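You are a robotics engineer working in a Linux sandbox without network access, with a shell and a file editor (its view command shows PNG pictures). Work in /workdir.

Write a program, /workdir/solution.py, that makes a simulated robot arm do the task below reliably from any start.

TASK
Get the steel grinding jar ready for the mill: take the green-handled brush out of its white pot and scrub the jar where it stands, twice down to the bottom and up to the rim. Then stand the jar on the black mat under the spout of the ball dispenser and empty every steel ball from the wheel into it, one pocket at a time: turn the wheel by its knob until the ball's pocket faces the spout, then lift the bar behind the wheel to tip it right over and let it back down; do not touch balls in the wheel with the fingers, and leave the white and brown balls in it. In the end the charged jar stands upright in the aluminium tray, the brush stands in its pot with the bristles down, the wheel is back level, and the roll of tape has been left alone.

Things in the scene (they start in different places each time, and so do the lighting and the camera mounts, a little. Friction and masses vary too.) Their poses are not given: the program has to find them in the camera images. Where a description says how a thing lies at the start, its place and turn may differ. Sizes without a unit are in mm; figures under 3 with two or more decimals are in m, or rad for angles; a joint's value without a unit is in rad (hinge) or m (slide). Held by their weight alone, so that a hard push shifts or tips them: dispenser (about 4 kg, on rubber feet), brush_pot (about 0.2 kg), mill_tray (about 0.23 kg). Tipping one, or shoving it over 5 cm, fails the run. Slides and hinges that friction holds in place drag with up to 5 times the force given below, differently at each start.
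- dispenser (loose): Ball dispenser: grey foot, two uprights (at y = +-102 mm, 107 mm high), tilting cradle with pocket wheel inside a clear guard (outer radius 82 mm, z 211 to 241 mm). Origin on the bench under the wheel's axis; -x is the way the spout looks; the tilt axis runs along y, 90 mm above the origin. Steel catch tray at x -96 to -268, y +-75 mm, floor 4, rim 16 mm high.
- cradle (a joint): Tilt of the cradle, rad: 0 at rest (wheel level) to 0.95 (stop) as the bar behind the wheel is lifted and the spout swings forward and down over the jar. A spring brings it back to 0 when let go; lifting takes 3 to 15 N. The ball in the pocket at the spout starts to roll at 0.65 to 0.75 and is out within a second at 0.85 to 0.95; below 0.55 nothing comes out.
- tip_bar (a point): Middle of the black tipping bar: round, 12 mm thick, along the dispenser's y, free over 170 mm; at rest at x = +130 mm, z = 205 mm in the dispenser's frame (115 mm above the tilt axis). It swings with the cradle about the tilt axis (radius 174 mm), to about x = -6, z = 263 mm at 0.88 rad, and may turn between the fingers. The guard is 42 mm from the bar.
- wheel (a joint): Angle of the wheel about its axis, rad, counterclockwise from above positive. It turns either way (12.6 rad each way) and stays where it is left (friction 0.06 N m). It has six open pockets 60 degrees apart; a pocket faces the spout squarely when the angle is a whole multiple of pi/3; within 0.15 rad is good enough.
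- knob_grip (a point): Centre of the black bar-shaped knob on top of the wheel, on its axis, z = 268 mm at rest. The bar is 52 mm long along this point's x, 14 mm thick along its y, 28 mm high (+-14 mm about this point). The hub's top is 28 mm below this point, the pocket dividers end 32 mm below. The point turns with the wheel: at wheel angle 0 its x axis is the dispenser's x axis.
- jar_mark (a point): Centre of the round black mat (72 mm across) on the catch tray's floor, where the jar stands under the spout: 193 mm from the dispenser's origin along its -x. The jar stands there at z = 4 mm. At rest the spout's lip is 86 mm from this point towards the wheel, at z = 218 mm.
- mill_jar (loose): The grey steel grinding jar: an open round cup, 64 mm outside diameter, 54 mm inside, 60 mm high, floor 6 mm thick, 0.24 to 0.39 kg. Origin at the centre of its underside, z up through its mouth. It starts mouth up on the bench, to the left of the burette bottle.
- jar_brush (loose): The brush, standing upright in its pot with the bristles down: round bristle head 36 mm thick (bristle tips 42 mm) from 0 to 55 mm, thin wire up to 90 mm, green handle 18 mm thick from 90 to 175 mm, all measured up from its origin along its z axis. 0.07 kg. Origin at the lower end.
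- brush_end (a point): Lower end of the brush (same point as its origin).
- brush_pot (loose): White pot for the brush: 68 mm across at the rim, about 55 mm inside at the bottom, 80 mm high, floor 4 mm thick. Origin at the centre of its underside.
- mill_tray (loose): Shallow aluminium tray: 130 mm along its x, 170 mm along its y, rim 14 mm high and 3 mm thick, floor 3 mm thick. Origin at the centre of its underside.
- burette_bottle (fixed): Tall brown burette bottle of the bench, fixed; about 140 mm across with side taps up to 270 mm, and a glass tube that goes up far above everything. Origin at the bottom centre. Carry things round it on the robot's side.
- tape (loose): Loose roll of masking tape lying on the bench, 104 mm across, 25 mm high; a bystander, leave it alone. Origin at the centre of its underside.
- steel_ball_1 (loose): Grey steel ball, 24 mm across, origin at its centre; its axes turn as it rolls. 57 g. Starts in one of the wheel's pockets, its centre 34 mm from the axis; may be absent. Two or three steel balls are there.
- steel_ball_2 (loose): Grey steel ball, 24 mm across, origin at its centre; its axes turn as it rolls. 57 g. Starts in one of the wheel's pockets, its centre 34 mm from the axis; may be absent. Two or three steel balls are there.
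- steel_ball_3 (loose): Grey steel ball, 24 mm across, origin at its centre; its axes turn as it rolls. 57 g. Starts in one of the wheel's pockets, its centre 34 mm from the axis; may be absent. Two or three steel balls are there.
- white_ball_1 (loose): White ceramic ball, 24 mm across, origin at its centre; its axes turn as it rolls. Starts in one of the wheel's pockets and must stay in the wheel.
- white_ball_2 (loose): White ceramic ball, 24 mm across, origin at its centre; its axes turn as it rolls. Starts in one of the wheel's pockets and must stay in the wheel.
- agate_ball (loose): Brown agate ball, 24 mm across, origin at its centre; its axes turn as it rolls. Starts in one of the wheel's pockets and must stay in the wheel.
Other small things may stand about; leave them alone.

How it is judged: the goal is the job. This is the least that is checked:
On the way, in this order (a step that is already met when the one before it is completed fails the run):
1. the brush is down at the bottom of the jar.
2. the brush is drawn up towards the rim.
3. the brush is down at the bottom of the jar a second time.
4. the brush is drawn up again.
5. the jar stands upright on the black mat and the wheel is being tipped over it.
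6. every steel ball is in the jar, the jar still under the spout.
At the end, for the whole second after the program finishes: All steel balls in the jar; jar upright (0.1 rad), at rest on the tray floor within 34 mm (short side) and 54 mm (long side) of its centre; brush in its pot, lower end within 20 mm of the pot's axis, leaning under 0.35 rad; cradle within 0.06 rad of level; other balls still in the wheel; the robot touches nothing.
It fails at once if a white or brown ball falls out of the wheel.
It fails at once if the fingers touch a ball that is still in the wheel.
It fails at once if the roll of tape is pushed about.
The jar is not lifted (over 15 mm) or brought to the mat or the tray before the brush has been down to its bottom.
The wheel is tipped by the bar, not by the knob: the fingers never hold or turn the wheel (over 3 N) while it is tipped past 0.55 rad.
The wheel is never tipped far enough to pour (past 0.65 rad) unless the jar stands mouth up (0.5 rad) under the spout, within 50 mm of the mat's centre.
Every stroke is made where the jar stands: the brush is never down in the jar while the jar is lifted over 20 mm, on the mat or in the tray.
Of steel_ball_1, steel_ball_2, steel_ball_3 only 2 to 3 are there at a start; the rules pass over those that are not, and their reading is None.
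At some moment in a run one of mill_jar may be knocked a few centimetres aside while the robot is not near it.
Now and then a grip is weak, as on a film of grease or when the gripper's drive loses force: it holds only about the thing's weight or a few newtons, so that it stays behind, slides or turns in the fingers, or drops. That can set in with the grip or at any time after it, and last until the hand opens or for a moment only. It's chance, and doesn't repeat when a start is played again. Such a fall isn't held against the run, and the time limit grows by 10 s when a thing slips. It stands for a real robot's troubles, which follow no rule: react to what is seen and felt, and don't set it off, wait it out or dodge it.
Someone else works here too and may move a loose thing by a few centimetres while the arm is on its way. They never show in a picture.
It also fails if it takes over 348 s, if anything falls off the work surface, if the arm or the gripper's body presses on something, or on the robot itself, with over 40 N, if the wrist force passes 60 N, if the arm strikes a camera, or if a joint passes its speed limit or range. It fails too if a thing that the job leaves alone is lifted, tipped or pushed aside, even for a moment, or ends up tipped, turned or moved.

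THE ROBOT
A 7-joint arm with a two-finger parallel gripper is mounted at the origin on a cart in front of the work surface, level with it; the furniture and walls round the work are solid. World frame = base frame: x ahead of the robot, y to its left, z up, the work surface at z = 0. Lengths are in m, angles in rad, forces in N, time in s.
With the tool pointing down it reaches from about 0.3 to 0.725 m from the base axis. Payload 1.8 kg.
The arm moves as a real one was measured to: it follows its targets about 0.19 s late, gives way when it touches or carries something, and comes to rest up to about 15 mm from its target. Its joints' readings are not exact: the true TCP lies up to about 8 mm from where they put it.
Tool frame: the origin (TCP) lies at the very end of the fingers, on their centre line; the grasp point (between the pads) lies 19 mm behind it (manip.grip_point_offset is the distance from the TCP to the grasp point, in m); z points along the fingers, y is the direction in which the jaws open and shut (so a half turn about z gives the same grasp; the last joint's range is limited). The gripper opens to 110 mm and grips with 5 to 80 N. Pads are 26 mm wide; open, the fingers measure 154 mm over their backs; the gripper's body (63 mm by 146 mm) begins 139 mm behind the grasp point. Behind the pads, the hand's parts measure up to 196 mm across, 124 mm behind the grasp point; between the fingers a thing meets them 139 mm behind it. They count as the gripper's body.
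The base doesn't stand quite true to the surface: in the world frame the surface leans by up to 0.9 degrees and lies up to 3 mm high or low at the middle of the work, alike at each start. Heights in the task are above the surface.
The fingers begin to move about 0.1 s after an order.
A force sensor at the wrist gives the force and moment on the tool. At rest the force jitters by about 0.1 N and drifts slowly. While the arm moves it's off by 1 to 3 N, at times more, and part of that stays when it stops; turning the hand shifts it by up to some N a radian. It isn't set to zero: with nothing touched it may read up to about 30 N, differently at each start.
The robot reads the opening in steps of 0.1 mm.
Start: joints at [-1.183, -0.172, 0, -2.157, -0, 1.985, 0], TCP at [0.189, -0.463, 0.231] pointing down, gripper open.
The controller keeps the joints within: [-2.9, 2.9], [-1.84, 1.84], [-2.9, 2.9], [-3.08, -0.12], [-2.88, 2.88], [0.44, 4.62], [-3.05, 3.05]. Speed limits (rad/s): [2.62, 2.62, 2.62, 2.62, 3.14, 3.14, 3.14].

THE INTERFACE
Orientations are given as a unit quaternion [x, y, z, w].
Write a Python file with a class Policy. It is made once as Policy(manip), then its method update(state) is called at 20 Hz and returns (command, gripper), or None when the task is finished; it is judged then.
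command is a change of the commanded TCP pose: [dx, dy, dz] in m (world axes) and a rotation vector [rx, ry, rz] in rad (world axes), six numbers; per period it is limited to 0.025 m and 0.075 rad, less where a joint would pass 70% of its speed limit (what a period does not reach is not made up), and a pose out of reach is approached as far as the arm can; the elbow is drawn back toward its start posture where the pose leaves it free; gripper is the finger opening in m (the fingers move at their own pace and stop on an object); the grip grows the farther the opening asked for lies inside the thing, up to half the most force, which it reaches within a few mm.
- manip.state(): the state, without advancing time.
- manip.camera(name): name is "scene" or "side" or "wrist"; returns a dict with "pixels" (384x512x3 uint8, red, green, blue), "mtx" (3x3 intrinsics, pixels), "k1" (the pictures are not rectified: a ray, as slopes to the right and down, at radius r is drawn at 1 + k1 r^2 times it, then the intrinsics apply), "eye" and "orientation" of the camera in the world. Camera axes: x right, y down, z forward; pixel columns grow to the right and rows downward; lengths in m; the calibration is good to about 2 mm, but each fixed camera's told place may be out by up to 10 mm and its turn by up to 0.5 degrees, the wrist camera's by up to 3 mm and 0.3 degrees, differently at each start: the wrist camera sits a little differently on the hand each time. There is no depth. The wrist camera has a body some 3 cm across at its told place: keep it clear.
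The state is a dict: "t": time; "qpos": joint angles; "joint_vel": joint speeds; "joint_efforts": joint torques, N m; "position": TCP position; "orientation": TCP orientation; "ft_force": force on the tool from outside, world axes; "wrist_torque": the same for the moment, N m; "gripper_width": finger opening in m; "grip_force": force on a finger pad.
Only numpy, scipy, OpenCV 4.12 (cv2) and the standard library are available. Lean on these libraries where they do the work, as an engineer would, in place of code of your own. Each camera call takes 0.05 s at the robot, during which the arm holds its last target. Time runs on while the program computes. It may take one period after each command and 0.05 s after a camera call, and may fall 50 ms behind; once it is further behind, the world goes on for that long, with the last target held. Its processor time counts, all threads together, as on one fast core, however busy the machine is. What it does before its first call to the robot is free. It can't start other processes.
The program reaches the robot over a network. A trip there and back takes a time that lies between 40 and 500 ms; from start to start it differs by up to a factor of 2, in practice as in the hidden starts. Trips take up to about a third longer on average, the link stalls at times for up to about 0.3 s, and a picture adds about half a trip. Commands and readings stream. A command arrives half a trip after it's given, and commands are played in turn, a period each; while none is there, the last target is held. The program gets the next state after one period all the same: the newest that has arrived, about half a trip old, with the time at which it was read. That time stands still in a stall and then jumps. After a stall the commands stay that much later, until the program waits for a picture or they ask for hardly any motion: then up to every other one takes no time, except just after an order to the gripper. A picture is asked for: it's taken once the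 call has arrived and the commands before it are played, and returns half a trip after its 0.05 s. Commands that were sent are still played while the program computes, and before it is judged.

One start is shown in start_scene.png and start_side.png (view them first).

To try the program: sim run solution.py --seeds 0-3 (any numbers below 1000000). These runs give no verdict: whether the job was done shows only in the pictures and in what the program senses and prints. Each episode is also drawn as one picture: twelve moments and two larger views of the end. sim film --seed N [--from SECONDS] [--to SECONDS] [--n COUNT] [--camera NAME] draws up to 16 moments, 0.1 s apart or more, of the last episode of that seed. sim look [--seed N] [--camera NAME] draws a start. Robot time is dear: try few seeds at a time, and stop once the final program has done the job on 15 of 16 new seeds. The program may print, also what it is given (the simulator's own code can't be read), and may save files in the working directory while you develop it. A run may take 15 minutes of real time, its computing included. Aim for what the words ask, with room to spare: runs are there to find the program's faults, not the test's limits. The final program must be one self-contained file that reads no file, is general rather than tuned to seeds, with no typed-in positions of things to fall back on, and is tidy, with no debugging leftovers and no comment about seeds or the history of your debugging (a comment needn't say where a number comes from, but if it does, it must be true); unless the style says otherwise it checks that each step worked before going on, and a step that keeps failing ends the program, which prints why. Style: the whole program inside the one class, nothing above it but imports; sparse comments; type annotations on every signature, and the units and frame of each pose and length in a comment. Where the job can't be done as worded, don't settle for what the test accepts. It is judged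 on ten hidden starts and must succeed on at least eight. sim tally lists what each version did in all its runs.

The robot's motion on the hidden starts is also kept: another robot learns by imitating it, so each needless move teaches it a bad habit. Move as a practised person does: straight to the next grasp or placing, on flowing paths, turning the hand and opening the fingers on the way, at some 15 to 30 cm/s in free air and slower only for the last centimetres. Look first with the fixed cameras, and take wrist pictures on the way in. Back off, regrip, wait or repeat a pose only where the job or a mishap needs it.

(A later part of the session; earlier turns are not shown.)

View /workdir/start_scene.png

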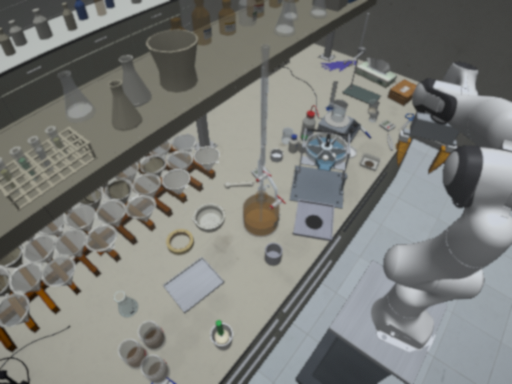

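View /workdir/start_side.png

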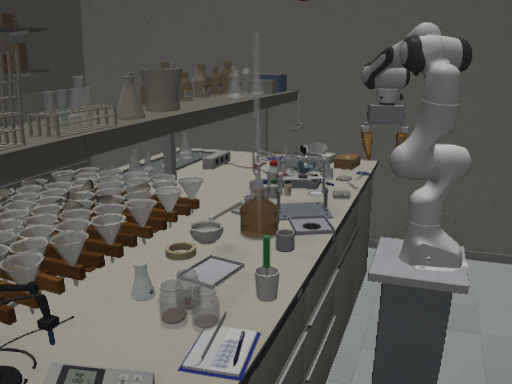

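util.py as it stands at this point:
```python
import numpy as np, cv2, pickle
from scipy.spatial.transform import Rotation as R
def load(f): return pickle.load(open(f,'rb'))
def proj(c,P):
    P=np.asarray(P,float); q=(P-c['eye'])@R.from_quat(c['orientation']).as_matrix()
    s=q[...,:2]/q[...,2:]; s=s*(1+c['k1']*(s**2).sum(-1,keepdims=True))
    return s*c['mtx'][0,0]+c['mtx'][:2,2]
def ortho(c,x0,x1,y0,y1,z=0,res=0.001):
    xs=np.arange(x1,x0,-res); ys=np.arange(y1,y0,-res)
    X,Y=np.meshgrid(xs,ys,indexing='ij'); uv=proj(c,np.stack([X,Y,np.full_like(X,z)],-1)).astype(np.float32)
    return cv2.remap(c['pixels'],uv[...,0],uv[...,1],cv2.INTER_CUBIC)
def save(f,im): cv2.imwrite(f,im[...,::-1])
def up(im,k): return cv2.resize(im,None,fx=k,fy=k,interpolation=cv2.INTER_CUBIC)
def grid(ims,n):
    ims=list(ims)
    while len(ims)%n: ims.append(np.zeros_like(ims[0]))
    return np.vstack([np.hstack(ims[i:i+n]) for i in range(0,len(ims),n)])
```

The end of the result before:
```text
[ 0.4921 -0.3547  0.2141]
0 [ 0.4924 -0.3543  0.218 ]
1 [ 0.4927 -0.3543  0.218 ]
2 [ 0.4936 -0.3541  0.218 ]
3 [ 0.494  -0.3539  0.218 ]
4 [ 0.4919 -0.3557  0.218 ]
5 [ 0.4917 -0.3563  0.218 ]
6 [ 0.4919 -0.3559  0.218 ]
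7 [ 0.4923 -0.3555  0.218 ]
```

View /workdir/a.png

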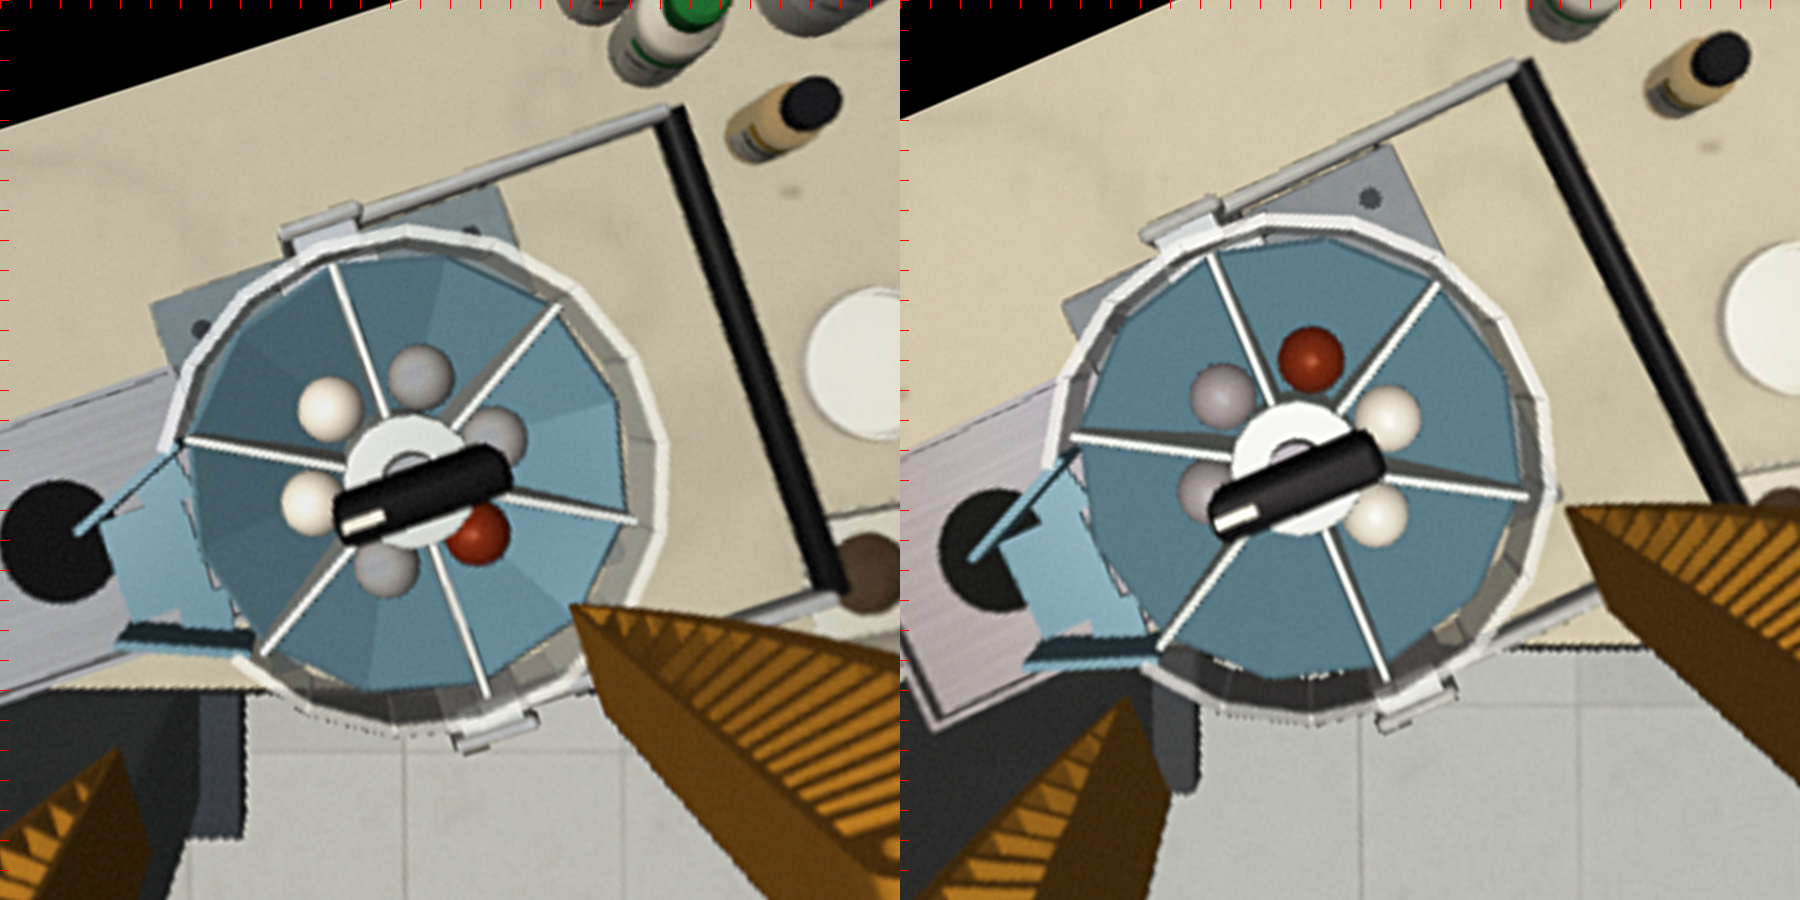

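```bash
cd /workdir; cat > solution.py <<'E'
import itertools
from collections import deque
from collections.abc import Callable, Generator, Sequence
from typing import Any

import cv2
import numpy as np
from scipy import ndimage, optimize
from scipy.spatial.transform import Rotation


class Policy:
    """Scrubs the grinding jar, charges it with the steel balls and stands it in the tray.

    Lengths are in m, angles in rad, forces in N. Positions are in the world frame unless a
    comment names another. A thing's pose is [x, y, z, yaw] of its origin. A hand pose is
    [x, y, z, yaw, lean] of the TCP: yaw is the heading of the tool's x axis (the camera's
    side), lean tips the top of the hand that way, and the fingers point down at lean 0.
    Steps are generators that yield once a period and raise RuntimeError on a mishap.
    """

    Step = Generator[None, None, Any]
    Camera = dict[str, Any]
    Curve = tuple[float, np.ndarray, np.ndarray]  # height in m, points and normals as x + iy

    DT = 0.05  # s
    FAST, NEAR, SLOW, TOUCH = 0.27, 0.16, 0.08, 0.025  # m/s
    TURN_RATE = 1.3  # rad/s
    UP = np.array([0.0, 0.0, 1.0])
    REACH = (0.3, 0.75)  # m from the base axis

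    # m, each in the thing's own frame
    JAR_WIDTH, JAR_RIM, JAR_FLOOR, JAR_GRIP = 0.064, 0.060, 0.006, 0.024
    POT_RIM, POT_FLOOR = 0.080, 0.004
    HANDLE_WIDTH, HANDLE, BRUSH_GRIP = 0.018, (0.090, 0.175), 0.122
    TAP_RADIUS = 0.135
    # m, dispenser frame
    MAT = np.array([-0.193, 0.0, 0.004])
    KNOB_GRIP = np.array([0.0, 0.0, 0.257])
    PIVOT_HEIGHT, BAR_ARM = 0.090, 0.130 + 0.115j  # the bar at rest from the tilt axis, x + iz
    BAR_SIDE, BAR_DEPTH = -0.045, 0.024  # where along y it is gripped; TCP below its centre
    BALL_RING, BALL_HEIGHT = 0.034, 0.213
    POUR = 0.90  # rad of cradle tilt
    CARRY = 0.038  # m of air under the carried jar

    def __init__(self, manip: Any) -> None:
        self.manip = manip
        self.make_outlines()
        self.state = manip.state()
        self.sent_position = self.state["position"].copy()
        self.sent_rotation = Rotation.from_quat(self.state["orientation"])
        self.target = np.r_[self.sent_position, self.sent_rotation.as_euler("ZYX")[0], 0.0]
        self.opening = 0.11  # m
        self.trim = np.zeros(3)  # m, added to the target to cancel the arm's standing error
        self.trim_axes = np.ones(3)
        self.trail = deque([(self.sent_position, self.trim)] * 12, maxlen=12)
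        self.lever = np.zeros(3)  # m, tool frame: the point that the trim keeps on course
        self.held_width = 0.0  # m, 0 with an empty hand
        self.brush_end, self.brush_axis = np.zeros(3), -self.UP  # m and unit vector, tool frame
        self.jar_base = np.zeros(3)  # m, tool frame
        self.strokes = 0
        self.job = self.run()

    def update(self, state: dict[str, Any]) -> tuple[np.ndarray, float] | None:
        fresh = state["t"] > self.state["t"]
        self.state = state
        try:
            next(self.job)
        except StopIteration:
            return None
        except RuntimeError as error:
            print(f"Giving up: {error}")
            return None
        if fresh:
            self.adapt_trim()
        rotation = self.rotation(self.target)
        self.trail.append((self.target[:3] + rotation.apply(self.lever), self.trim))
        step = self.limited(self.target[:3] + self.trim - self.sent_position, 0.024)
        turn = self.limited((rotation * self.sent_rotation.inv()).as_rotvec(), 0.074)
        self.sent_position = self.sent_position + step
        self.sent_rotation = Rotation.from_rotvec(turn) * self.sent_rotation
        return np.r_[step, turn], self.opening

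    # ---- The job ----

    def run(self) -> Step:
        self.survey()
        yield from self.attempt(self.scrub_jar)
        yield from self.attempt(self.stow_brush)
        yield from self.attempt(self.jar_to_mat)
        yield from self.attempt(self.empty_wheel, tries=6)
        yield from self.attempt(self.jar_to_tray)
        print("Done: jar scrubbed, charged and standing in the tray.")

    def attempt(self, step: Callable[[], Step], tries: int = 4) -> Step:
        for _ in range(tries):
            try:
                return (yield from step())
            except RuntimeError as error:
                reason = f"{step.__name__}: {error}"
                print(f"{self.state['t']:.1f} s, {reason}")
                yield from self.back_off()
        raise RuntimeError(f"{tries} tries failed, the last in {reason}")

    def back_off(self) -> Step:
        self.trim_axes = np.ones(3)
        self.target[:3] = self.state["position"]
        self.trim = np.zeros(3)
        if not self.holding():
            yield from self.release(max(self.opening, self.held_width + 0.03))
        yield from self.move([(self.target + [0, 0, 0.04, 0, 0], self.SLOW)], careful=False)

    def scrub_jar(self) -> Step:
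        if not self.holding():
            yield from self.take_brush()
        yield from self.carry_brush(self.jar, self.JAR_RIM + 0.045)
        camera = self.manip.camera("wrist")
        self.see_held_brush(camera)
        self.jar = self.locate(camera, "jar", self.jar, 0.065)
        yield from self.aim_brush(self.jar, self.JAR_RIM)
        while self.strokes < 2:
            yield from self.lower_brush(self.jar, self.JAR_FLOOR)
            if self.strokes == 0:
                camera = self.manip.camera("wrist")
                end = self.see_held_brush(camera)
                self.jar = self.locate(camera, "jar", self.jar, 0.065)
                if self.gap(end, self.jar) > 0.015 or end[2] > self.jar[2] + 0.018:
                    raise RuntimeError("the brush is not on the jar's floor")
                yield from self.move([(self.brush_pose(self.jar, self.JAR_RIM - 0.003), self.NEAR)])
                yield from self.wait(0.15)
                end = self.see_held_brush(self.manip.camera("wrist"))
                if end[2] < self.jar[2] + self.JAR_RIM - 0.015:
                    raise RuntimeError("the brush slid instead of coming up")
            self.strokes += 1

    def stow_brush(self) -> Step:
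        if not self.holding():
            yield from self.take_brush()
        yield from self.carry_brush(self.pot, self.POT_RIM + 0.045)
        camera = self.manip.camera("wrist")
        self.see_held_brush(camera)
        self.pot = self.locate(camera, "pot", self.pot, 0.065)
        yield from self.aim_brush(self.pot, self.POT_RIM)
        yield from self.lower_brush(self.pot, self.POT_FLOOR)
        yield from self.release(0.05)

    def jar_to_mat(self) -> Step:
        yaw = self.dispenser[3] + np.pi
        if not self.holding():
            yield from self.take_jar()
        mat = self.on_dispenser(self.MAT)
        yield from self.carry_jar(self.on_dispenser(self.MAT - [0.01, 0, 0]), yaw)
        camera = self.manip.camera("wrist")
        self.see_held_jar(camera)
        pose = self.locate(camera, "catch tray", np.r_[mat[:2], self.dispenser[2:]], 0.05, 0.1)
        self.dispenser = pose - np.r_[self.turned(self.MAT * [1, 1, 0], pose[3]), 0]
        yield from self.set_jar_down(self.on_dispenser(self.MAT))

    def empty_wheel(self) -> Step:
        for _ in range(16):
            pockets = yield from self.look_at_wheel()
            steel = [k for k, ball in enumerate(pockets) if ball == "steel"]
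            if not steel:
                return
            turn = self.next_turn(steel)
            if abs(turn) > 0.1:
                yield from self.turn_wheel(turn)
            elif self.jar_on_mat():
                yield from self.tip_wheel()
            else:
                print(f"{self.state['t']:.1f} s, the jar has been moved off the mat")
                yield from self.attempt(self.jar_to_mat)
        raise RuntimeError("steel balls stay in the wheel")

    def jar_to_tray(self) -> Step:
        if not self.holding():
            yield from self.take_jar()
        yield from self.carry_jar(self.tray[:3], self.clear_yaw(self.tray, self.target[3]))
        camera = self.manip.camera("wrist")
        self.see_held_jar(camera)
        self.tray = self.locate(camera, "tray", self.tray, 0.06, 0.3)
        yield from self.set_jar_down(self.tray[:3] + 0.003 * self.UP)
        yield from self.move([(self.target + [0, 0, 0.09, 0, 0], self.NEAR)])
        self.jar = self.locate(self.manip.camera("wrist"), "jar", self.jar, 0.05)
        offset = self.turned(self.jar[:3] - self.tray[:3], -self.tray[3])
        if abs(offset[0]) > 0.026 or abs(offset[1]) > 0.046:
            raise RuntimeError("the jar does not stand in the tray")

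    # ---- Brush ----

    def take_brush(self) -> Step:
        yaw = self.clear_yaw(self.jar, self.dispenser[3] + np.pi)
        self.opening = 0.06
        above = np.r_[self.pot[:2], self.pot[2] + 0.215, yaw, 0.0]
        yield from self.travel(above, 0.24)
        camera = self.manip.camera("wrist")
        pot = self.locate(camera, "pot", self.pot, 0.07)
        self.shift_survey(pot[:2] - self.pot[:2])
        self.pot = pot
        end, axis = self.fit_brush(camera, pot[:3] + self.POT_FLOOR * self.UP, self.UP,
                                   np.diag([0.005, 0.005, 0.002]), 0.2)
        grip = np.r_[end + self.BRUSH_GRIP * axis, yaw, 0.0]
        yield from self.move([(grip + [0, 0, 0.07, 0, 0], self.NEAR), (grip, self.SLOW)])
        yield from self.settle(0.004)
        yield from self.grip(self.HANDLE_WIDTH)
        self.brush_end = self.to_tool(end, self.state) * [1, 0, 1]
        self.brush_axis = Rotation.from_quat(self.state["orientation"]).inv().apply(axis)

    def brush_pose(self, vessel: np.ndarray, height: float) -> np.ndarray:
        """Hand pose that holds the brush upright, its end `height` above the vessel's origin."""
        pose = np.r_[0, 0, 0, self.target[3], np.arctan2(-self.brush_axis[0], -self.brush_axis[2])]
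        pose[:3] = vessel[:3] + height * self.UP - self.rotation(pose).apply(self.brush_end)
        return pose

    def carry_brush(self, vessel: np.ndarray, height: float) -> Step:
        """Carries high enough to clear the pot's rim even if the handle slides."""
        goal = self.brush_pose(vessel, height)
        cruise = self.brush_pose(vessel, self.POT_RIM + 0.055)[2]
        legs = [(goal, self.NEAR)]
        if self.gap(self.target, goal) > 0.03:
            legs = [(np.r_[self.target[:2], cruise, self.target[3:]], self.NEAR),
                    (np.r_[goal[:2], (cruise + goal[2]) / 2, goal[3:]], self.FAST)] + legs
        yield from self.move(legs)

    def aim_brush(self, vessel: np.ndarray, rim: float) -> Step:
        self.set_lever(self.brush_end)
        yield from self.move([(self.brush_pose(vessel, rim + 0.014), self.SLOW)])
        yield from self.settle(0.0025, axes=2)

    def lower_brush(self, vessel: np.ndarray, floor: float) -> Step:
        yield from self.touch_down(self.brush_pose(vessel, floor), self.SLOW * 1.3, 3.0)

    # ---- Jar ----

    def take_jar(self) -> Step:
        yaw, lean = self.dispenser[3] + np.pi, 0.0
        at_mat = self.gap(self.jar, self.on_dispenser(self.MAT)) < 0.08
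        if not at_mat:
            yaw = self.clear_yaw(self.jar, yaw)
        self.opening = 0.10
        above = np.r_[self.jar[:2], self.jar[2] + self.JAR_RIM + 0.035, yaw, lean]
        yield from self.travel(above, self.target[2] if at_mat else 0.215)
        self.jar = self.locate(self.manip.camera("wrist"), "jar", self.jar, 0.065)
        grip = np.r_[self.jar[:2], self.jar[2] + self.JAR_GRIP, yaw, lean]
        yield from self.move([(grip + [0, 0, 0.055, 0, 0], self.SLOW), (grip, self.SLOW)])
        yield from self.settle(0.005)
        yield from self.grip(self.JAR_WIDTH)
        self.jar_base = self.to_tool(self.jar[:3], self.state) * [1, 0, 1]

    def jar_pose(self, base: np.ndarray, yaw: float) -> np.ndarray:
        """Hand pose that holds the jar's underside at `base`."""
        pose = np.r_[0, 0, 0, yaw, self.target[4]]
        pose[:3] = base - self.rotation(pose).apply(self.jar_base)
        return pose

    def carry_jar(self, place: np.ndarray, yaw: float) -> Step:
        """Carries low, so that a jar which slips out lands on its base."""
        goal = self.jar_pose(place + self.CARRY * self.UP, yaw)
        lifted = np.r_[self.target[:2], goal[2] + 0.005, self.target[3:]]
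        way = self.route(lifted, goal)
        yield from self.move([(lifted, self.SLOW)] + [(pose, 0.2) for pose in way])

    def set_jar_down(self, place: np.ndarray) -> Step:
        down = self.jar_pose(place, self.target[3])
        yield from self.move([(down + [0, 0, 0.022, 0, 0], self.SLOW)])
        yield from self.settle(0.003, axes=2, timeout=0.6)
        yield from self.touch_down(down, self.SLOW, 3.5)
        self.jar = np.r_[place, 0.0]
        yield from self.release(0.095)

    # ---- Dispenser ----

    def on_dispenser(self, point: Sequence[float]) -> np.ndarray:
        """World position of a point given in the dispenser's frame."""
        return self.dispenser[:3] + self.turned(point, self.dispenser[3])

    def look_at_wheel(self) -> Step:
        """Brings the camera over the wheel's axis; returns what lies in each pocket."""
        view = np.r_[self.on_dispenser([0.0, -0.06, 0.315]), self.dispenser[3] + np.pi / 2, 0.0]
        yield from self.travel(view, view[2] - 0.01, opening=0.042)
        camera = self.manip.camera("wrist")
        self.dispenser = self.locate(camera, "cradle", self.dispenser, 0.035, 0.08, True)
        headings = np.arange(0, np.pi, 0.04)
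        pose, score = self.match(camera, "wheel", self.dispenser, (0.002, 0.002), headings, 0.001)
        if score < 0.4:
            raise RuntimeError("the wheel's knob and dividers are not to be seen")
        self.wheel = self.wrapped(pose[3] - self.dispenser[3], np.pi)
        pockets = [self.pocket_content(camera, k) for k in range(6)]
        if pockets.count("white") != 2 or pockets.count("brown") != 1:
            raise RuntimeError(f"the pockets seem to hold {pockets}")
        return pockets

    def next_turn(self, steel: list[int]) -> float:
        """First turn of the shortest round of the given pockets past the spout."""
        def turns(order: tuple[int, ...]) -> np.ndarray:
            return self.wrapped(np.diff([self.wheel] + [-k * np.pi / 3 for k in order]))
        return min(map(turns, itertools.permutations(steel)),
                   key=lambda t: np.abs(t).sum() + (abs(t[0]) > 0.1))[0]

    def turn_wheel(self, turn: float) -> Step:
        grip = self.on_dispenser(self.KNOB_GRIP)
        bearing, home = np.arctan2(grip[1], grip[0]), self.target[3]
        ways = [turn] + ([turn - np.sign(turn) * 2 * np.pi] if abs(turn) > 2.9 else [])
        starts = self.dispenser[3] + self.wheel + np.pi * np.arange(-2, 3)
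        first, last = min(((yaw, yaw + way) for yaw in starts for way in ways
                           if max(abs(yaw - bearing), abs(yaw + way - bearing)) < 2.85),
                          key=lambda pair: abs(pair[0] - home) + abs(pair[1] - home))
        pose = np.r_[grip, first, 0.0]
        yield from self.move([(pose + [0, 0, 0.045, 0, 0], self.NEAR), (pose, self.SLOW)])
        yield from self.settle(0.003)
        yield from self.grip(0.014)
        self.trim_axes = np.zeros(3)
        yield from self.move([(np.r_[grip, last + 0.03 * np.sign(last - first), 0.0], self.SLOW)])
        yield from self.wait(0.2)
        yield from self.release(0.042)

    def bar_pose(self, tilt: float) -> np.ndarray:
        arm = self.BAR_ARM * np.exp(1j * tilt)
        point = [arm.real, self.BAR_SIDE, self.PIVOT_HEIGHT + arm.imag - self.BAR_DEPTH]
        return np.r_[self.on_dispenser(point), self.dispenser[3] + np.pi / 2, 0.0]

    def tilt(self) -> float:
        """The cradle's tilt, from where the hand holds the bar."""
        x, _, z = self.turned(self.state["position"] - self.dispenser[:3], -self.dispenser[3])
        return np.angle((x + 1j * (z + self.BAR_DEPTH - self.PIVOT_HEIGHT)) / self.BAR_ARM)

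    def tip_wheel(self) -> Step:
        rest = self.bar_pose(0.0)
        yield from self.move([(rest + [0, 0, 0.10, 0, 0], self.FAST),
                              (rest + [0, 0, 0.04, 0, 0], self.NEAR), (rest, self.SLOW)])
        yield from self.settle(0.004)
        yield from self.grip(0.012)
        self.trim_axes = np.zeros(3)
        order = self.POUR - 0.02
        yield from self.move([(self.bar_pose(t), 0.15 if t < 0.6 else self.SLOW)
                              for t in np.linspace(0.1, order, 9)], limit=30.0)
        yield from self.wait(0.25)
        poured = 0.0  # s spent tipped right over
        for _ in range(60):
            # The arm gives way to the spring: lead it until the bar is really there.
            order += np.clip(0.12 * (self.POUR - self.tilt()), -0.005, 0.008)
            self.target = self.bar_pose(min(order, self.POUR + 0.15))
            poured += self.DT * (self.tilt() > self.POUR - 0.04)
            if poured > 1.0 or not self.holding():
                break
            yield
        yield from self.move([(self.bar_pose(t), 0.15 if t > 0.1 else self.SLOW)
                              for t in np.linspace(self.POUR - 0.1, 0.0, 9)], limit=30.0)
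        yield from self.wait(0.15)
        yield from self.release(0.042)

    # ---- Motion ----

    def move(self, legs: list[tuple[np.ndarray, float]], limit: float = 18.0,
             careful: bool = True, until: Callable[[], bool] | None = None) -> Step:
        """Flows through (hand pose, speed) legs with rounded corners; True if `until` ended it."""
        poses = np.array([self.target] + [pose for pose, _ in legs])
        spans = np.diff(poses, axis=0)
        times = np.r_[0, np.cumsum(np.maximum(
            np.linalg.norm(spans[:, :3], axis=1) / [speed for _, speed in legs],
            np.linalg.norm(spans[:, 3:], axis=1) / self.TURN_RATE) + 1e-6)]
        ticks = np.arange(-2 * self.DT, times[-1] + 4 * self.DT, self.DT)
        path = np.column_stack([np.interp(ticks, times, column) for column in poses.T])
        before = self.state["ft_force"]
        for pose in ndimage.uniform_filter1d(path, 7, axis=0, mode="nearest"):
            self.target = pose
            yield
            if careful and self.held_width and not self.holding():
                raise RuntimeError("the grip was lost")
            if careful and np.linalg.norm(self.state["ft_force"] - before) > limit:
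                raise RuntimeError("the hand met something")
            if until and until():
                return True
        return False

    def travel(self, goal: np.ndarray, height: float, opening: float | None = None) -> Step:
        """Takes the empty hand up to `height`, across and down to the hand pose `goal`."""
        legs, start = [], self.target.copy()
        if self.gap(start, goal) > 0.03:
            if start[2] < height - 0.02:
                start[2] = height
                legs.append((start, self.NEAR if height - self.target[2] < 0.1 else self.FAST))
            over = np.r_[goal[:2], max(goal[2], height - 0.02), goal[3:]]
            legs += [(pose, self.FAST) for pose in self.route(start, over, avoid_pot=False)]
        clear = self.target[2] + 0.05

        def set_fingers() -> bool:
            if opening and self.state["position"][2] > clear:
                self.opening = opening
            return False
        yield from self.move(legs + [(goal, self.NEAR)], until=set_fingers)

    def route(self, start: np.ndarray, goal: np.ndarray, avoid_pot: bool = True) -> np.ndarray:
        """Hand poses along a taut line that passes the bottle on the robot's side."""
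        way = np.linspace(start, goal, 15)
        discs = [(self.bottle, self.TAP_RADIUS + 0.075)]  # centre, radius
        if avoid_pot:
            discs.append((self.pot[:2], 0.11))
        outward = self.bottle / np.linalg.norm(self.bottle)
        across = (way[:, :2] - self.bottle) @ [-outward[1], outward[0]]
        if across[0] * across[-1] < 0:
            way[1:-1, :2] -= 0.15 * outward
        for _ in range(120):
            way[1:-1, :2] = (way[:-2, :2] + way[1:-1, :2] + way[2:, :2]) / 3
            for centre, radius in discs:
                offset = way[:, :2] - centre
                distance = np.linalg.norm(offset, axis=1)
                # An end of the route that lies inside the disc is eased away from.
                room = np.minimum.reduce([
                    np.full(15, radius),
                    distance[0] + 0.5 * np.linalg.norm(offset - offset[0], axis=1),
                    distance[-1] + 0.5 * np.linalg.norm(offset - offset[-1], axis=1)])
                way[:, :2] = centre + offset * np.maximum(1, room / (distance + 1e-9))[:, None]
        return way[1:]

    def clear_yaw(self, place: np.ndarray, preferred: float) -> float:
        """Hand yaw near `preferred` that keeps its body off the bottle's taps and the brush."""
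        yaws = np.arctan2(place[1], place[0]) + np.arange(0.2, 2.6, 0.05)
        cost = np.abs(yaws - preferred)
        for centre, radius in ((self.bottle, self.TAP_RADIUS), (self.pot[:2], 0.03)):
            seen = complex(*(centre - place[:2])) * np.exp(-1j * yaws)
            room = np.hypot(np.maximum(np.abs(seen.real) - 0.035, 0),
                            np.maximum(np.abs(seen.imag) - 0.095, 0))
            cost += 50 * np.maximum(radius - room, 0)
        return yaws[cost.argmin()]

    def touch_down(self, down: np.ndarray, speed: float, force: float) -> Step:
        """Lowers the held thing until it bears on what is expected at the hand pose `down`."""
        self.trim_axes = np.array([1.0, 1.0, 0.0])
        pushes = deque([self.state["ft_force"][2]] * 16, maxlen=16)

        def bears() -> bool:
            pushes.append(self.state["ft_force"][2])
            return min(pushes[-1], pushes[-2]) - np.median(list(pushes)[:10]) > force
        yield from self.move([(down + [0, 0, 0.008, 0, 0], speed),
                              (down - [0, 0, 0.022, 0, 0], self.TOUCH)], until=bears)
        height = self.state["position"][2]
        self.target[2] = height - self.trim[2] - 0.001
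        if height > down[2] + 0.013:
            raise RuntimeError("it came down on something too high")

    def settle(self, tolerance: float, axes: int = 3, timeout: float = 1.2) -> Step:
        for _ in range(round(timeout / self.DT)):
            if np.linalg.norm((self.trail[-1][0] - self.lever_point())[:axes]) < tolerance:
                return
            yield

    def wait(self, seconds: float) -> Step:
        for _ in range(round(seconds / self.DT)):
            yield

    def grip(self, width: float) -> Step:
        self.opening, self.trim_axes = 0.0, np.zeros(3)
        widths = deque(maxlen=3)
        for _ in range(40):
            yield
            widths.append(self.state["gripper_width"])
            if len(widths) == 3 and np.ptp(widths) < 0.0008 and widths[-1] < width + 0.012:
                if self.state["grip_force"] > 0.2 or widths[-1] < 0.003:
                    break
        self.held_width, self.trim_axes = width, np.ones(3)
        if not self.holding():
            raise RuntimeError(f"the fingers closed to {widths[-1] * 1000:.0f} mm")

    def release(self, opening: float) -> Step:
        self.opening, self.held_width = opening, 0.0
        for _ in range(20):
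            yield
            if self.state["gripper_width"] > opening - 0.015:
                break
        self.trim_axes = np.ones(3)
        self.set_lever(np.zeros(3))

    def holding(self) -> bool:
        return self.held_width > 0 and abs(self.state["gripper_width"] - self.held_width) < 0.007

    def adapt_trim(self) -> None:
        """Learns the arm's standing error from its distance to the path it was just given."""
        points, trims = map(np.array, zip(*self.trail))
        spans = np.diff(points, axis=0)
        here = self.lever_point()
        share = ((here - points[:-1]) * spans).sum(1) / ((spans ** 2).sum(1) + 1e-12)
        errors = points[:-1] + np.clip(share, 0, 1)[:, None] * spans - here
        error = self.limited(errors[np.linalg.norm(errors, axis=1).argmin()], 0.006)
        speed = np.linalg.norm(spans, axis=1).max() / self.DT
        gain = 0.2 * np.clip((0.2 - speed) / 0.1, 0, 1) * self.trim_axes
        self.trim = self.limited(self.trim + gain * (trims[4:10].mean(0) + error - self.trim), 0.02)

    def lever_point(self) -> np.ndarray:
        return self.to_world(self.lever, self.state)

    def set_lever(self, lever: np.ndarray) -> None:
        change = self.rotation(self.target).apply(lever - self.lever)
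        self.trail.extend([(point + change, trim) for point, trim in self.trail])
        self.lever = lever

    # ---- Seeing ----

    def survey(self) -> None:
        """Rough poses of everything from the scene camera."""
        camera = self.manip.camera("scene")
        colour = camera["pixels"] / np.median(camera["pixels"], axis=(0, 1)) + 0.02
        brown = (colour[..., 0] > 1.6 * colour[..., 2]) & (colour[..., 0] > 1.2 * colour[..., 1])
        self.bottle = self.largest_blob(camera, ndimage.binary_opening(brown, iterations=4), 0.07)
        handle = self.largest_blob(camera, self.green(camera), np.mean(self.HANDLE))
        self.pot = np.r_[handle, 0.0, 0.0]
        mat = self.search(camera, "catch tray", np.arange(-np.pi, np.pi, 0.12), [])
        self.dispenser = mat - np.r_[self.turned(self.MAT * [1, 1, 0], mat[3]), 0]
        taken = [(self.bottle, 0.09), (mat[:2], 0.12), (self.dispenser[:2], 0.16), (handle, 0.05)]
        self.tray = self.search(camera, "tray", np.arange(-np.pi / 2, np.pi / 2, 0.1), taken)
        self.jar = self.search(camera, "jar", np.zeros(1), taken)
        self.shift = None

    def shift_survey(self, shift: np.ndarray) -> None:
        """Takes the scene camera's error, as the first wrist picture shows it, off the survey."""
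        if self.shift is None:
            self.shift = self.limited(shift, 0.035)
            for pose in (self.bottle, self.dispenser, self.tray, self.jar):
                pose[:2] += self.shift

    def jar_on_mat(self) -> bool:
        camera = self.manip.camera("scene")
        guess = np.r_[self.on_dispenser(self.MAT)[:2], 0.0, self.dispenser[3]]
        mat, _ = self.match(camera, "catch tray", guess, (0.06, 0.06), guess[3:], 0.002)
        jar, score = self.match(camera, "jar", mat + [0, 0, self.MAT[2], 0], (0.07, 0.07),
                                np.zeros(1), 0.002)
        self.jar[:2] = guess[:2] + jar[:2] - mat[:2]
        return self.gap(jar, mat) < 0.01

    def search(self, camera: Camera, name: str, yaws: np.ndarray,
               taken: list[tuple[np.ndarray, float]]) -> np.ndarray:
        """Pose of a thing anywhere in reach, outside the `taken` discs (centre, radius)."""
        def free(x: np.ndarray, y: np.ndarray) -> np.ndarray:
            mask = np.hypot(x, y) < self.REACH[1]
            for centre, radius in taken:
                mask &= np.hypot(x - centre[0], y - centre[1]) > radius
            return mask
        middle, half = np.mean(self.REACH), np.ptp(self.REACH) / 2
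        pose, score = self.match(camera, name, np.array([middle, 0, 0]), (half, 0.6), yaws, 0.004,
                                 allowed=free)
        if score < 0.3:
            raise RuntimeError(f"the scene camera does not show the {name}")
        return pose

    def locate(self, camera: Camera, name: str, guess: np.ndarray, reach: float,
               turn: float = 0.0, free_height: bool = False) -> np.ndarray:
        """Pose of a thing within `reach` and `turn` of the guess, from a wrist picture."""
        yaws = guess[3] + (np.arange(-turn, turn + 0.01, 0.04) if turn else np.zeros(1))
        pose, score = self.match(camera, name, guess, (reach, reach), yaws, 0.0012, free_height)
        if score < 0.25:
            raise RuntimeError(f"the {name} is not where it was expected")
        return pose

    def match(self, camera: Camera, name: str, centre: np.ndarray, reach: tuple[float, float],
              yaws: np.ndarray, cell: float, free_height: bool = False,
              allowed: Callable[..., np.ndarray] | None = None) -> tuple[np.ndarray, float]:
        """Fits a thing's outlines to the picture's edges; returns its pose and a score near 0..1.

        Each outline is correlated with a plan view, of `cell` m a pixel, drawn at its height.
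        """
        curves = self.outlines[name]
        total = sum(len(points) for _, points, _ in curves)
        pad = int(max(np.abs(points).max() for _, points, _ in curves) / cell) + 2
        nx, ny = (int(r / cell) + pad for r in reach)
        x, y = np.meshgrid(centre[0] + cell * np.arange(-nx, nx + 1),
                           centre[1] + cell * np.arange(-ny, ny + 1))
        fields = [self.edge_field(camera, x, y, centre[2] + z) for z, _, _ in curves]
        scores = np.zeros((len(yaws), 2 * (ny - pad) + 1, 2 * (nx - pad) + 1), np.float32)
        for (_, points, normals), field in zip(curves, fields):
            for score, spin in zip(scores, np.exp(1j * yaws)):
                cells = np.rint(points * spin / cell) + pad * (1 + 1j)
                kernel = np.zeros((2 * pad + 1,) * 2, np.complex64)
                np.add.at(kernel, (cells.imag.astype(int), cells.real.astype(int)),
                          (normals * spin) ** 2)
                score += cv2.matchTemplate(field, kernel.view(np.float32).reshape(*kernel.shape, 2),
                                           cv2.TM_CCORR)
        inner = np.s_[pad:-pad, pad:-pad]
        if allowed:
            scores *= allowed(x[inner], y[inner])
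        k, row, column = np.unravel_index(scores.argmax(), scores.shape)
        start = np.array([x[inner][row, column], y[inner][row, column], centre[2], yaws[k]])
        units = np.array([cell, cell, 0.004 * free_height, 0.02 * (len(yaws) > 1)])
        foot, corner = complex(*camera["eye"][:2]), complex(x[0, 0], y[0, 0])

        def misfit(change: np.ndarray) -> float:
            pose = start + change * units
            spin, fit = np.exp(1j * pose[3]), 0.0
            for (z, points, normals), field in zip(curves, fields):
                depth = camera["eye"][2] - z
                seen = points * spin + complex(*pose[:2]) - foot
                cells = (foot + seen * (depth - centre[2]) / (depth - pose[2]) - corner) / cell
                found = cv2.remap(field, cells.astype(np.complex64).view(np.float32)
                                  .reshape(1, -1, 2), None, cv2.INTER_LINEAR)
                fit += np.vdot((normals * spin) ** 2, found.view(np.complex64).ravel()).real
            return 1e-4 * change @ change - fit / total
        best = optimize.minimize(misfit, np.zeros(4), method="Nelder-Mead", options={
            "initial_simplex": np.vstack([np.zeros(4), np.eye(4)]), "xatol": 0.1, "fatol": 1e-3})
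        return start + best.x * units, -best.fun

    def edge_field(self, camera: Camera, x: np.ndarray, y: np.ndarray, z: float) -> np.ndarray:
        """Edge directions (doubled angle, contrast evened out) in a plan view at height z."""
        pixels = self.project(camera, np.dstack([x, y, np.full_like(x, z)])).astype(np.float32)
        view = cv2.remap(camera["pixels"], pixels, None, cv2.INTER_LINEAR,
                         borderMode=cv2.BORDER_REPLICATE)
        view = np.log(view.astype(np.float32) + 10)
        gx, gy = cv2.Sobel(view, -1, 1, 0, scale=1 / 8), cv2.Sobel(view, -1, 0, 1, scale=1 / 8)
        xx, xy, yy = (np.einsum("ijk,ijk->ij", a, b) for a, b in ((gx, gx), (gx, gy), (gy, gy)))
        level = 1.4 * cv2.GaussianBlur(xx + yy, (0, 0), 1.5) + 0.025 ** 2
        return cv2.GaussianBlur(np.dstack([(xx - yy) / level, 2 * xy / level]), (0, 0), 0.6)

    def make_outlines(self) -> None:
        """Level edges of each thing, in m in its own frame (the catch tray's is at the mat)."""
        def ring(radius: float) -> np.ndarray:
            normals = np.exp(1j * np.linspace(0, 2 * np.pi, int(radius * 4000), endpoint=False))
            return np.array([radius * normals, normals])

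        def line(a: complex, b: complex) -> np.ndarray:
            points = np.linspace(a, b, int(abs(b - a) / 0.0015))
            return np.array([points, np.full(len(points), 1j * (b - a) / abs(b - a))])

        def box(x0: float, x1: float, y: float) -> np.ndarray:
            corners = [x0 - 1j * y, x1 - 1j * y, x1 + 1j * y, x0 + 1j * y]
            return np.hstack([line(a, b) for a, b in zip(corners, np.roll(corners, 1))])

        def level(z: float, *parts: np.ndarray) -> Policy.Curve:
            return z, *np.hstack(parts)
        dividers = [line(0.026 + side, 0.072 + side) * np.exp(1j * np.pi * (k + 0.5) / 3)
                    for k in range(6) for side in (0.0015j, -0.0015j)]
        self.outlines = {
            "jar": [level(0.060, ring(0.032), ring(0.027)), level(0.006, ring(0.027)),
                    level(0.0, ring(0.032))],
            "jar rim": [level(0.060, ring(0.032), ring(0.027))],
            "pot": [level(0.080, ring(0.034), ring(0.0315))],
            "tray": [level(0.014, box(-0.065, 0.065, 0.085), box(-0.062, 0.062, 0.082))],
            "catch tray": [level(0.004, ring(0.036)), level(0.016, box(-0.075, 0.097, 0.075))],
            "cradle": [level(0.241, ring(0.022), ring(0.081)),
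                       level(0.205, line(0.124 - 0.08j, 0.124 + 0.08j),
                             line(0.136 - 0.08j, 0.136 + 0.08j))],
            "wheel": [level(0.236, *dividers), level(0.275, box(-0.026, 0.026, 0.007))]}

    def pocket_content(self, camera: Camera, pocket: int) -> str:
        """Pocket k faces the spout at wheel angle -k pi / 3."""
        def colours(radius: float, angle: float, z: float, size: float) -> np.ndarray:
            grid = np.mgrid[-1:1:11j, -1:1:11j, 0:1].reshape(3, -1).T
            centre = self.on_dispenser(self.turned([-radius, 0, z], angle))
            u, v = np.rint(self.project(camera, centre + size * grid[np.hypot(*grid.T[:2]) <= 1])).T
            return camera["pixels"][v.astype(int).clip(0, 383), u.astype(int).clip(0, 511)] + 1.0
        hub = np.vstack([colours(0.016, self.wheel + side, 0.24, 0.003) for side in (1.57, -1.57)])
        white = np.percentile(hub, 75, axis=0)
        seen = colours(self.BALL_RING + 0.002, self.wheel + pocket * np.pi / 3, self.BALL_HEIGHT,
                       0.007) / white
        seen = seen[seen.max(1) > 0.2]  # the black knob hides part of two pockets
        if len(seen) < 15:
            raise RuntimeError("the knob hides a pocket")
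        red, green, blue = np.median(seen, axis=0)
        self.note(pocket, len(seen), white, np.round([red, green, blue], 2))
        if red > 1.6 * green:
            return "brown"
        if red < 0.8 * blue:
            return "empty"
        return "white" if red > 0.78 else "steel"

    def note(self, *a: Any) -> None:
        pass

    def see_held_jar(self, camera: Camera) -> None:
        hand = self.hand_in(camera)
        guess = np.r_[self.to_world(self.jar_base, hand), 0.0]
        jar = self.locate(camera, "jar rim", guess, 0.015)
        self.jar_base = self.to_tool(jar[:3], hand)

    def see_held_brush(self, camera: Camera) -> np.ndarray:
        """Updates how the brush sits in the fingers; returns where its end is."""
        hand = self.hand_in(camera)
        rotation = Rotation.from_quat(hand["orientation"])
        spread = rotation.as_matrix() @ np.diag([0.002, 0.004, 0.02])
        end, axis = self.fit_brush(camera, self.to_world(self.brush_end, hand),
                                   rotation.apply(self.brush_axis), spread, 0.1)
        self.brush_end, self.brush_axis = self.to_tool(end, hand), rotation.inv().apply(axis)
        return end

    def hand_in(self, camera: Camera) -> dict[str, np.ndarray]:
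        """The TCP's position and orientation at the moment of a wrist picture."""
        offset, turn = self.mount
        rotation = Rotation.from_quat(camera["orientation"]) * turn.inv()
        return {"position": camera["eye"] - rotation.apply(offset),
                "orientation": rotation.as_quat()}

    def fit_brush(self, camera: Camera, end: np.ndarray, axis: np.ndarray, spread: np.ndarray,
                  swing: float) -> tuple[np.ndarray, np.ndarray]:
        """The brush's end and axis that explain the green handle's silhouette.

        The columns of `spread` (m) say how far the handle may be from the guess, `swing` how
        far it may be turned.
        """
        middle = end + np.mean(self.HANDLE) * axis
        labels, count = ndimage.label(self.green(camera))
        sizes = np.bincount(labels.ravel())
        blobs = [np.argwhere(labels == k)[:, ::-1] for k in range(1, count + 1) if sizes[k] > 60]
        if not blobs:
            raise RuntimeError("the brush's handle is not to be seen")
        blob = min(blobs, key=lambda b: np.linalg.norm(b.mean(0) - self.project(camera, middle)))
        angles = np.linspace(0, 2 * np.pi, 24, endpoint=False)
        fan = np.array([np.cos(angles), np.sin(angles)])
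        extent = (blob @ fan).max(0) + 0.3
        across = np.linalg.svd(axis[None])[2][1:]
        rim = self.HANDLE_WIDTH / 2 * fan.T @ across
        handle = np.vstack([rim + side * np.ptp(self.HANDLE) / 2 * axis for side in (-1, 1)])

        def residuals(change: np.ndarray) -> np.ndarray:
            turn = Rotation.from_rotvec(swing * change[3:] @ across)
            outline = self.project(camera, middle + spread @ change[:3] + turn.apply(handle))
            return np.r_[(outline @ fan).max(0) - extent, change]
        fit = optimize.least_squares(residuals, np.zeros(5), loss="soft_l1", max_nfev=25)
        self.note("brush", np.round(fit.x, 2), np.abs(fit.fun[:24]).mean().round(2))
        if np.abs(fit.fun[:24]).mean() > 2.5:
            raise RuntimeError("the brush does not sit as expected")
        axis = Rotation.from_rotvec(swing * fit.x[3:] @ across).apply(axis)
        return middle + spread @ fit.x[:3] - np.mean(self.HANDLE) * axis, axis

    @staticmethod
    def green(camera: Camera) -> np.ndarray:
        red, green, blue = np.moveaxis(camera["pixels"].astype(np.float32), 2, 0)
        return green > 1.2 * np.maximum(red, blue) + 5

    def largest_blob(self, camera: Camera, mask: np.ndarray, z: float) -> np.ndarray:
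        """[x, y] of the largest patch of the mask that is in reach when taken to be at height z."""
        _, _, stats, centres = cv2.connectedComponentsWithStats(mask.astype(np.uint8))
        for k in 1 + np.argsort(-stats[1:, cv2.CC_STAT_AREA]):
            slopes = cv2.undistortPoints(centres[k], camera["mtx"],
                                         np.array([camera["k1"], 0, 0, 0])).ravel()
            ray = Rotation.from_quat(camera["orientation"]).apply([*slopes, 1])
            point = (camera["eye"] + ray * (z - camera["eye"][2]) / ray[2])[:2]
            if point[0] > 0 and self.REACH[0] < np.linalg.norm(point) < self.REACH[1]:
                return point
        raise RuntimeError("the scene camera does not show the brush or the bottle")

    # ---- Geometry ----

    @staticmethod
    def project(camera: Camera, points: np.ndarray) -> np.ndarray:
        local = (points - camera["eye"]) @ Rotation.from_quat(camera["orientation"]).as_matrix()
        slopes = local[..., :2] / local[..., 2:]
        slopes = slopes * (1 + camera["k1"] * (slopes ** 2).sum(-1, keepdims=True))
        return slopes * np.diag(camera["mtx"])[:2] + camera["mtx"][:2, 2]

    @staticmethod
    def rotation(pose: np.ndarray) -> Rotation:
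        return Rotation.from_euler("ZYX", [pose[3], pose[4], np.pi])

    @staticmethod
    def to_tool(point: np.ndarray, hand: dict[str, Any]) -> np.ndarray:
        return Rotation.from_quat(hand["orientation"]).inv().apply(point - hand["position"])

    @staticmethod
    def to_world(point: np.ndarray, hand: dict[str, Any]) -> np.ndarray:
        return hand["position"] + Rotation.from_quat(hand["orientation"]).apply(point)

    @staticmethod
    def turned(vector: Sequence[float], yaw: float) -> np.ndarray:
        return Rotation.from_euler("z", yaw).apply(vector)

    @staticmethod
    def gap(a: np.ndarray, b: np.ndarray) -> float:
        """Level distance between two positions or poses."""
        return float(np.linalg.norm(a[:2] - b[:2]))

    @staticmethod
    def limited(vector: np.ndarray, length: float) -> np.ndarray:
        return vector * min(1.0, length / (np.linalg.norm(vector) + 1e-12))

    @staticmethod
    def wrapped(angle: Any, period: float = 2 * np.pi) -> Any:
        return (angle + period / 2) % period - period / 2
E
python3 - <<'E'
s=open('solution.py').read()
s=s.replace('''        """Rough poses of everything from the scene camera."""
''','''        """Rough poses of everything from the scene camera, and the wrist camera's mount."""
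        wrist = self.manip.camera("wrist")
        turn = Rotation.from_quat(self.state["orientation"]).inv()
        self.mount = (self.to_tool(wrist["eye"], self.state),  # m, tool frame
                      turn * Rotation.from_quat(wrist["orientation"]))
''')
open('solution.py','w').write(s)
E
cat > off.py <<'E'
from util import *
import time, solution
np.set_printoptions(precision=4,suppress=True,linewidth=170)
class M:
    def __init__(s,d): s.d=d
    def state(s): return s.d['st']
    def camera(s,n): return s.d[n]
def mk(i=0):
    p=solution.Policy(M(load(f'd/s{i}.pkl'))); p.note=print
    om=p.match
    def m(c,n,*a,**k):
        t=time.process_time(); r=om(c,n,*a,**k); print('   ',n,r[0],round(r[1],2),'t',round(time.process_time()-t,2)); return r
    p.match=m; return p
E
cat > t1.py <<'E'
from off import *
for i in range(12):
    p=mk(i); p.survey(); print(i,p.bottle,p.pot[:2],'jar-bottle',p.gap(p.jar,p.bottle))
for s,k in ((2,998),(3,1106)):
    p=mk(s);p.survey(); log,A=load(f'd/fly_{k}.pkl')
    print('---')
    mat=np.r_[p.on_dispenser(p.MAT)[:2],0,p.dispenser[3]]
    for i in (8,9,10,11): m=p.locate(A[i],'catch tray',mat,.06,.1)
    p.dispenser=m-np.r_[p.turned(p.MAT*[1,1,0],m[3]),0]; D=p.dispenser.copy(); print(D)
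    for i in (0,1,2,3,6,7):
        p.dispenser=p.locate(A[i],'cradle',D,.035,.08,True)
        pose,sc=p.match(A[i],'wheel',p.dispenser,(.002,.002),np.arange(0,np.pi,.04),.001); p.wheel=p.wrapped(pose[3]-p.dispenser[3],np.pi)
        if i<2: print(p.wheel,[p.pocket_content(A[i],k) for k in range(6)])
    for i in (12,13,14,15): p.locate(A[i],'jar',p.jar,.065); p.locate(A[i],'jar',p.jar,.065,0,True)
    for i in (16,17):
        pot=p.locate(A[i],'pot',p.pot,.07); print(p.fit_brush(A[i],pot[:3]+[0,0,.004],p.UP,np.diag([.005,.005,.002]),.2))
    for i in (16,17,18,19): p.locate(A[i],'tray',p.tray,.06,.3)
    for st,*_ in log:
        if abs(st['t']-{2:21.2,3:19.6}[s])<.06: print(st['t'],st['position'])
E
python3 t1.py
```

```text
    catch tray [ 0.4245 -0.2264  0.      1.623 ] 0.79 t 0.54
    tray [0.5191 0.388  0.     0.0418] 0.71 t 0.16
    jar [0.4084 0.2218 0.     0.    ] 0.64 t 0.03
0 [0.5533 0.0008] [0.3542 0.2958] jar-bottle 0.264303120405983
    catch tray [ 0.3915 -0.1345  0.     -2.6285] 0.64 t 0.62
    tray [0.6271 0.3599 0.     0.0403] 0.8 t 0.17
    jar [0.4002 0.2177 0.     0.    ] 0.74 t 0.03
1 [0.5673 0.001 ] [0.4355 0.4448] jar-bottle 0.2736505939549985
    catch tray [ 0.4033 -0.1443  0.      1.8887] 0.7 t 0.57
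    tray [0.5768 0.3535 0.     0.129 ] 0.73 t 0.17
    jar [ 0.3753 -0.5184  0.      0.    ] 0.32 t 0.03
2 [0.5577 0.0109] [0.4067 0.3378] jar-bottle 0.5599208103835555
    catch tray [ 0.3812 -0.1677  0.     -1.1329] 0.73 t 0.58
    tray [0.6113 0.3466 0.     0.0748] 0.8 t 0.17
    jar [0.5042 0.1783 0.     0.    ] 0.71 t 0.03
3 [ 0.5682 -0.0044] [0.3734 0.3772] jar-bottle 0.19359530357925722
    catch tray [ 0.451  -0.2154  0.      1.6735] 0.84 t 0.58
    tray [ 0.6064  0.363   0.     -0.0488] 0.72 t 0.17
    jar [0.4281 0.1624 0.     0.    ] 0.74 t 0.03
4 [ 0.5601 -0.008 ] [0.4011 0.4193] jar-bottle 0.2156002430701616
    catch tray [ 0.4334 -0.146   0.      1.9436] 0.85 t 0.57
    tray [ 0.5752  0.3445  0.     -0.0633] 0.8 t 0.17
    jar [ 0.5626 -0.4538  0.      0.    ] 0.34 t 0.03
5 [ 0.569  -0.0101] [0.4016 0.3781] jar-bottle 0.4437329906972263
    catch tray [ 0.4238 -0.1615  0.      1.9606] 0.74 t 0.57
    tray [0.6096 0.3891 0.     0.1656] 0.8 t 0.17
    jar [0.4076 0.159  0.     0.    ] 0.73 t 0.03
6 [0.5755 0.0034] [0.4221 0.38  ] jar-bottle 0.2289121057953284
    catch tray [ 0.409  -0.1228  0.     -1.2221] 0.78 t 0.55
    tray [0.6154 0.3449 0.     0.0056] 0.79 t 0.15
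    jar [0.3937 0.183  0.     0.    ] 0.74 t 0.03
7 [0.5519 0.0018] [0.3948 0.3605] jar-bottle 0.24052662011778625
    catch tray [ 0.3921 -0.1522  0.      2.0491] 0.64 t 0.55
    tray [0.6173 0.2807 0.     0.1919] 0.69 t 0.17
    jar [0.4454 0.1569 0.     0.    ] 0.72 t 0.03
8 [ 0.5726 -0.0151] [0.3968 0.3001] jar-bottle 0.21390782622023716
    catch tray [ 0.4077 -0.1661  0.      2.047 ] 0.74 t 0.55
    tray [0.6009 0.3046 0.     0.1122] 0.78 t 0.16
    jar [0.4773 0.0864 0.     0.    ] 0.69 t 0.03
9 [0.5595 0.0014] [0.3672 0.3144] jar-bottle 0.11823301040045203
    catch tray [ 0.4405 -0.1624  0.      1.9055] 0.86 t 0.54
    tray [ 0.6171  0.3318  0.     -0.0732] 0.7 t 0.16
    jar [ 0.3556 -0.5413  0.      0.    ] 0.3 t 0.03
Traceback (most recent call last):
  File "/workdir/t1.py", line 3, in <module>
    p=mk(i); p.survey(); print(i,p.bottle,p.pot[:2],'jar-bottle',p.gap(p.jar,p.bottle))
             ~~~~~~~~^^
  File "/workdir/solution.py", line 515, in survey
    self.jar = self.search(camera, "jar", np.zeros(1), taken)
               ~~~~~~~~~~~^^^^^^^^^^^^^^^^^^^^^^^^^^^^^^^^^^^
  File "/workdir/solution.py", line 546, in search
    raise RuntimeError(f"the scene camera does not show the {name}")
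RuntimeError: the scene camera does not show the jar
```

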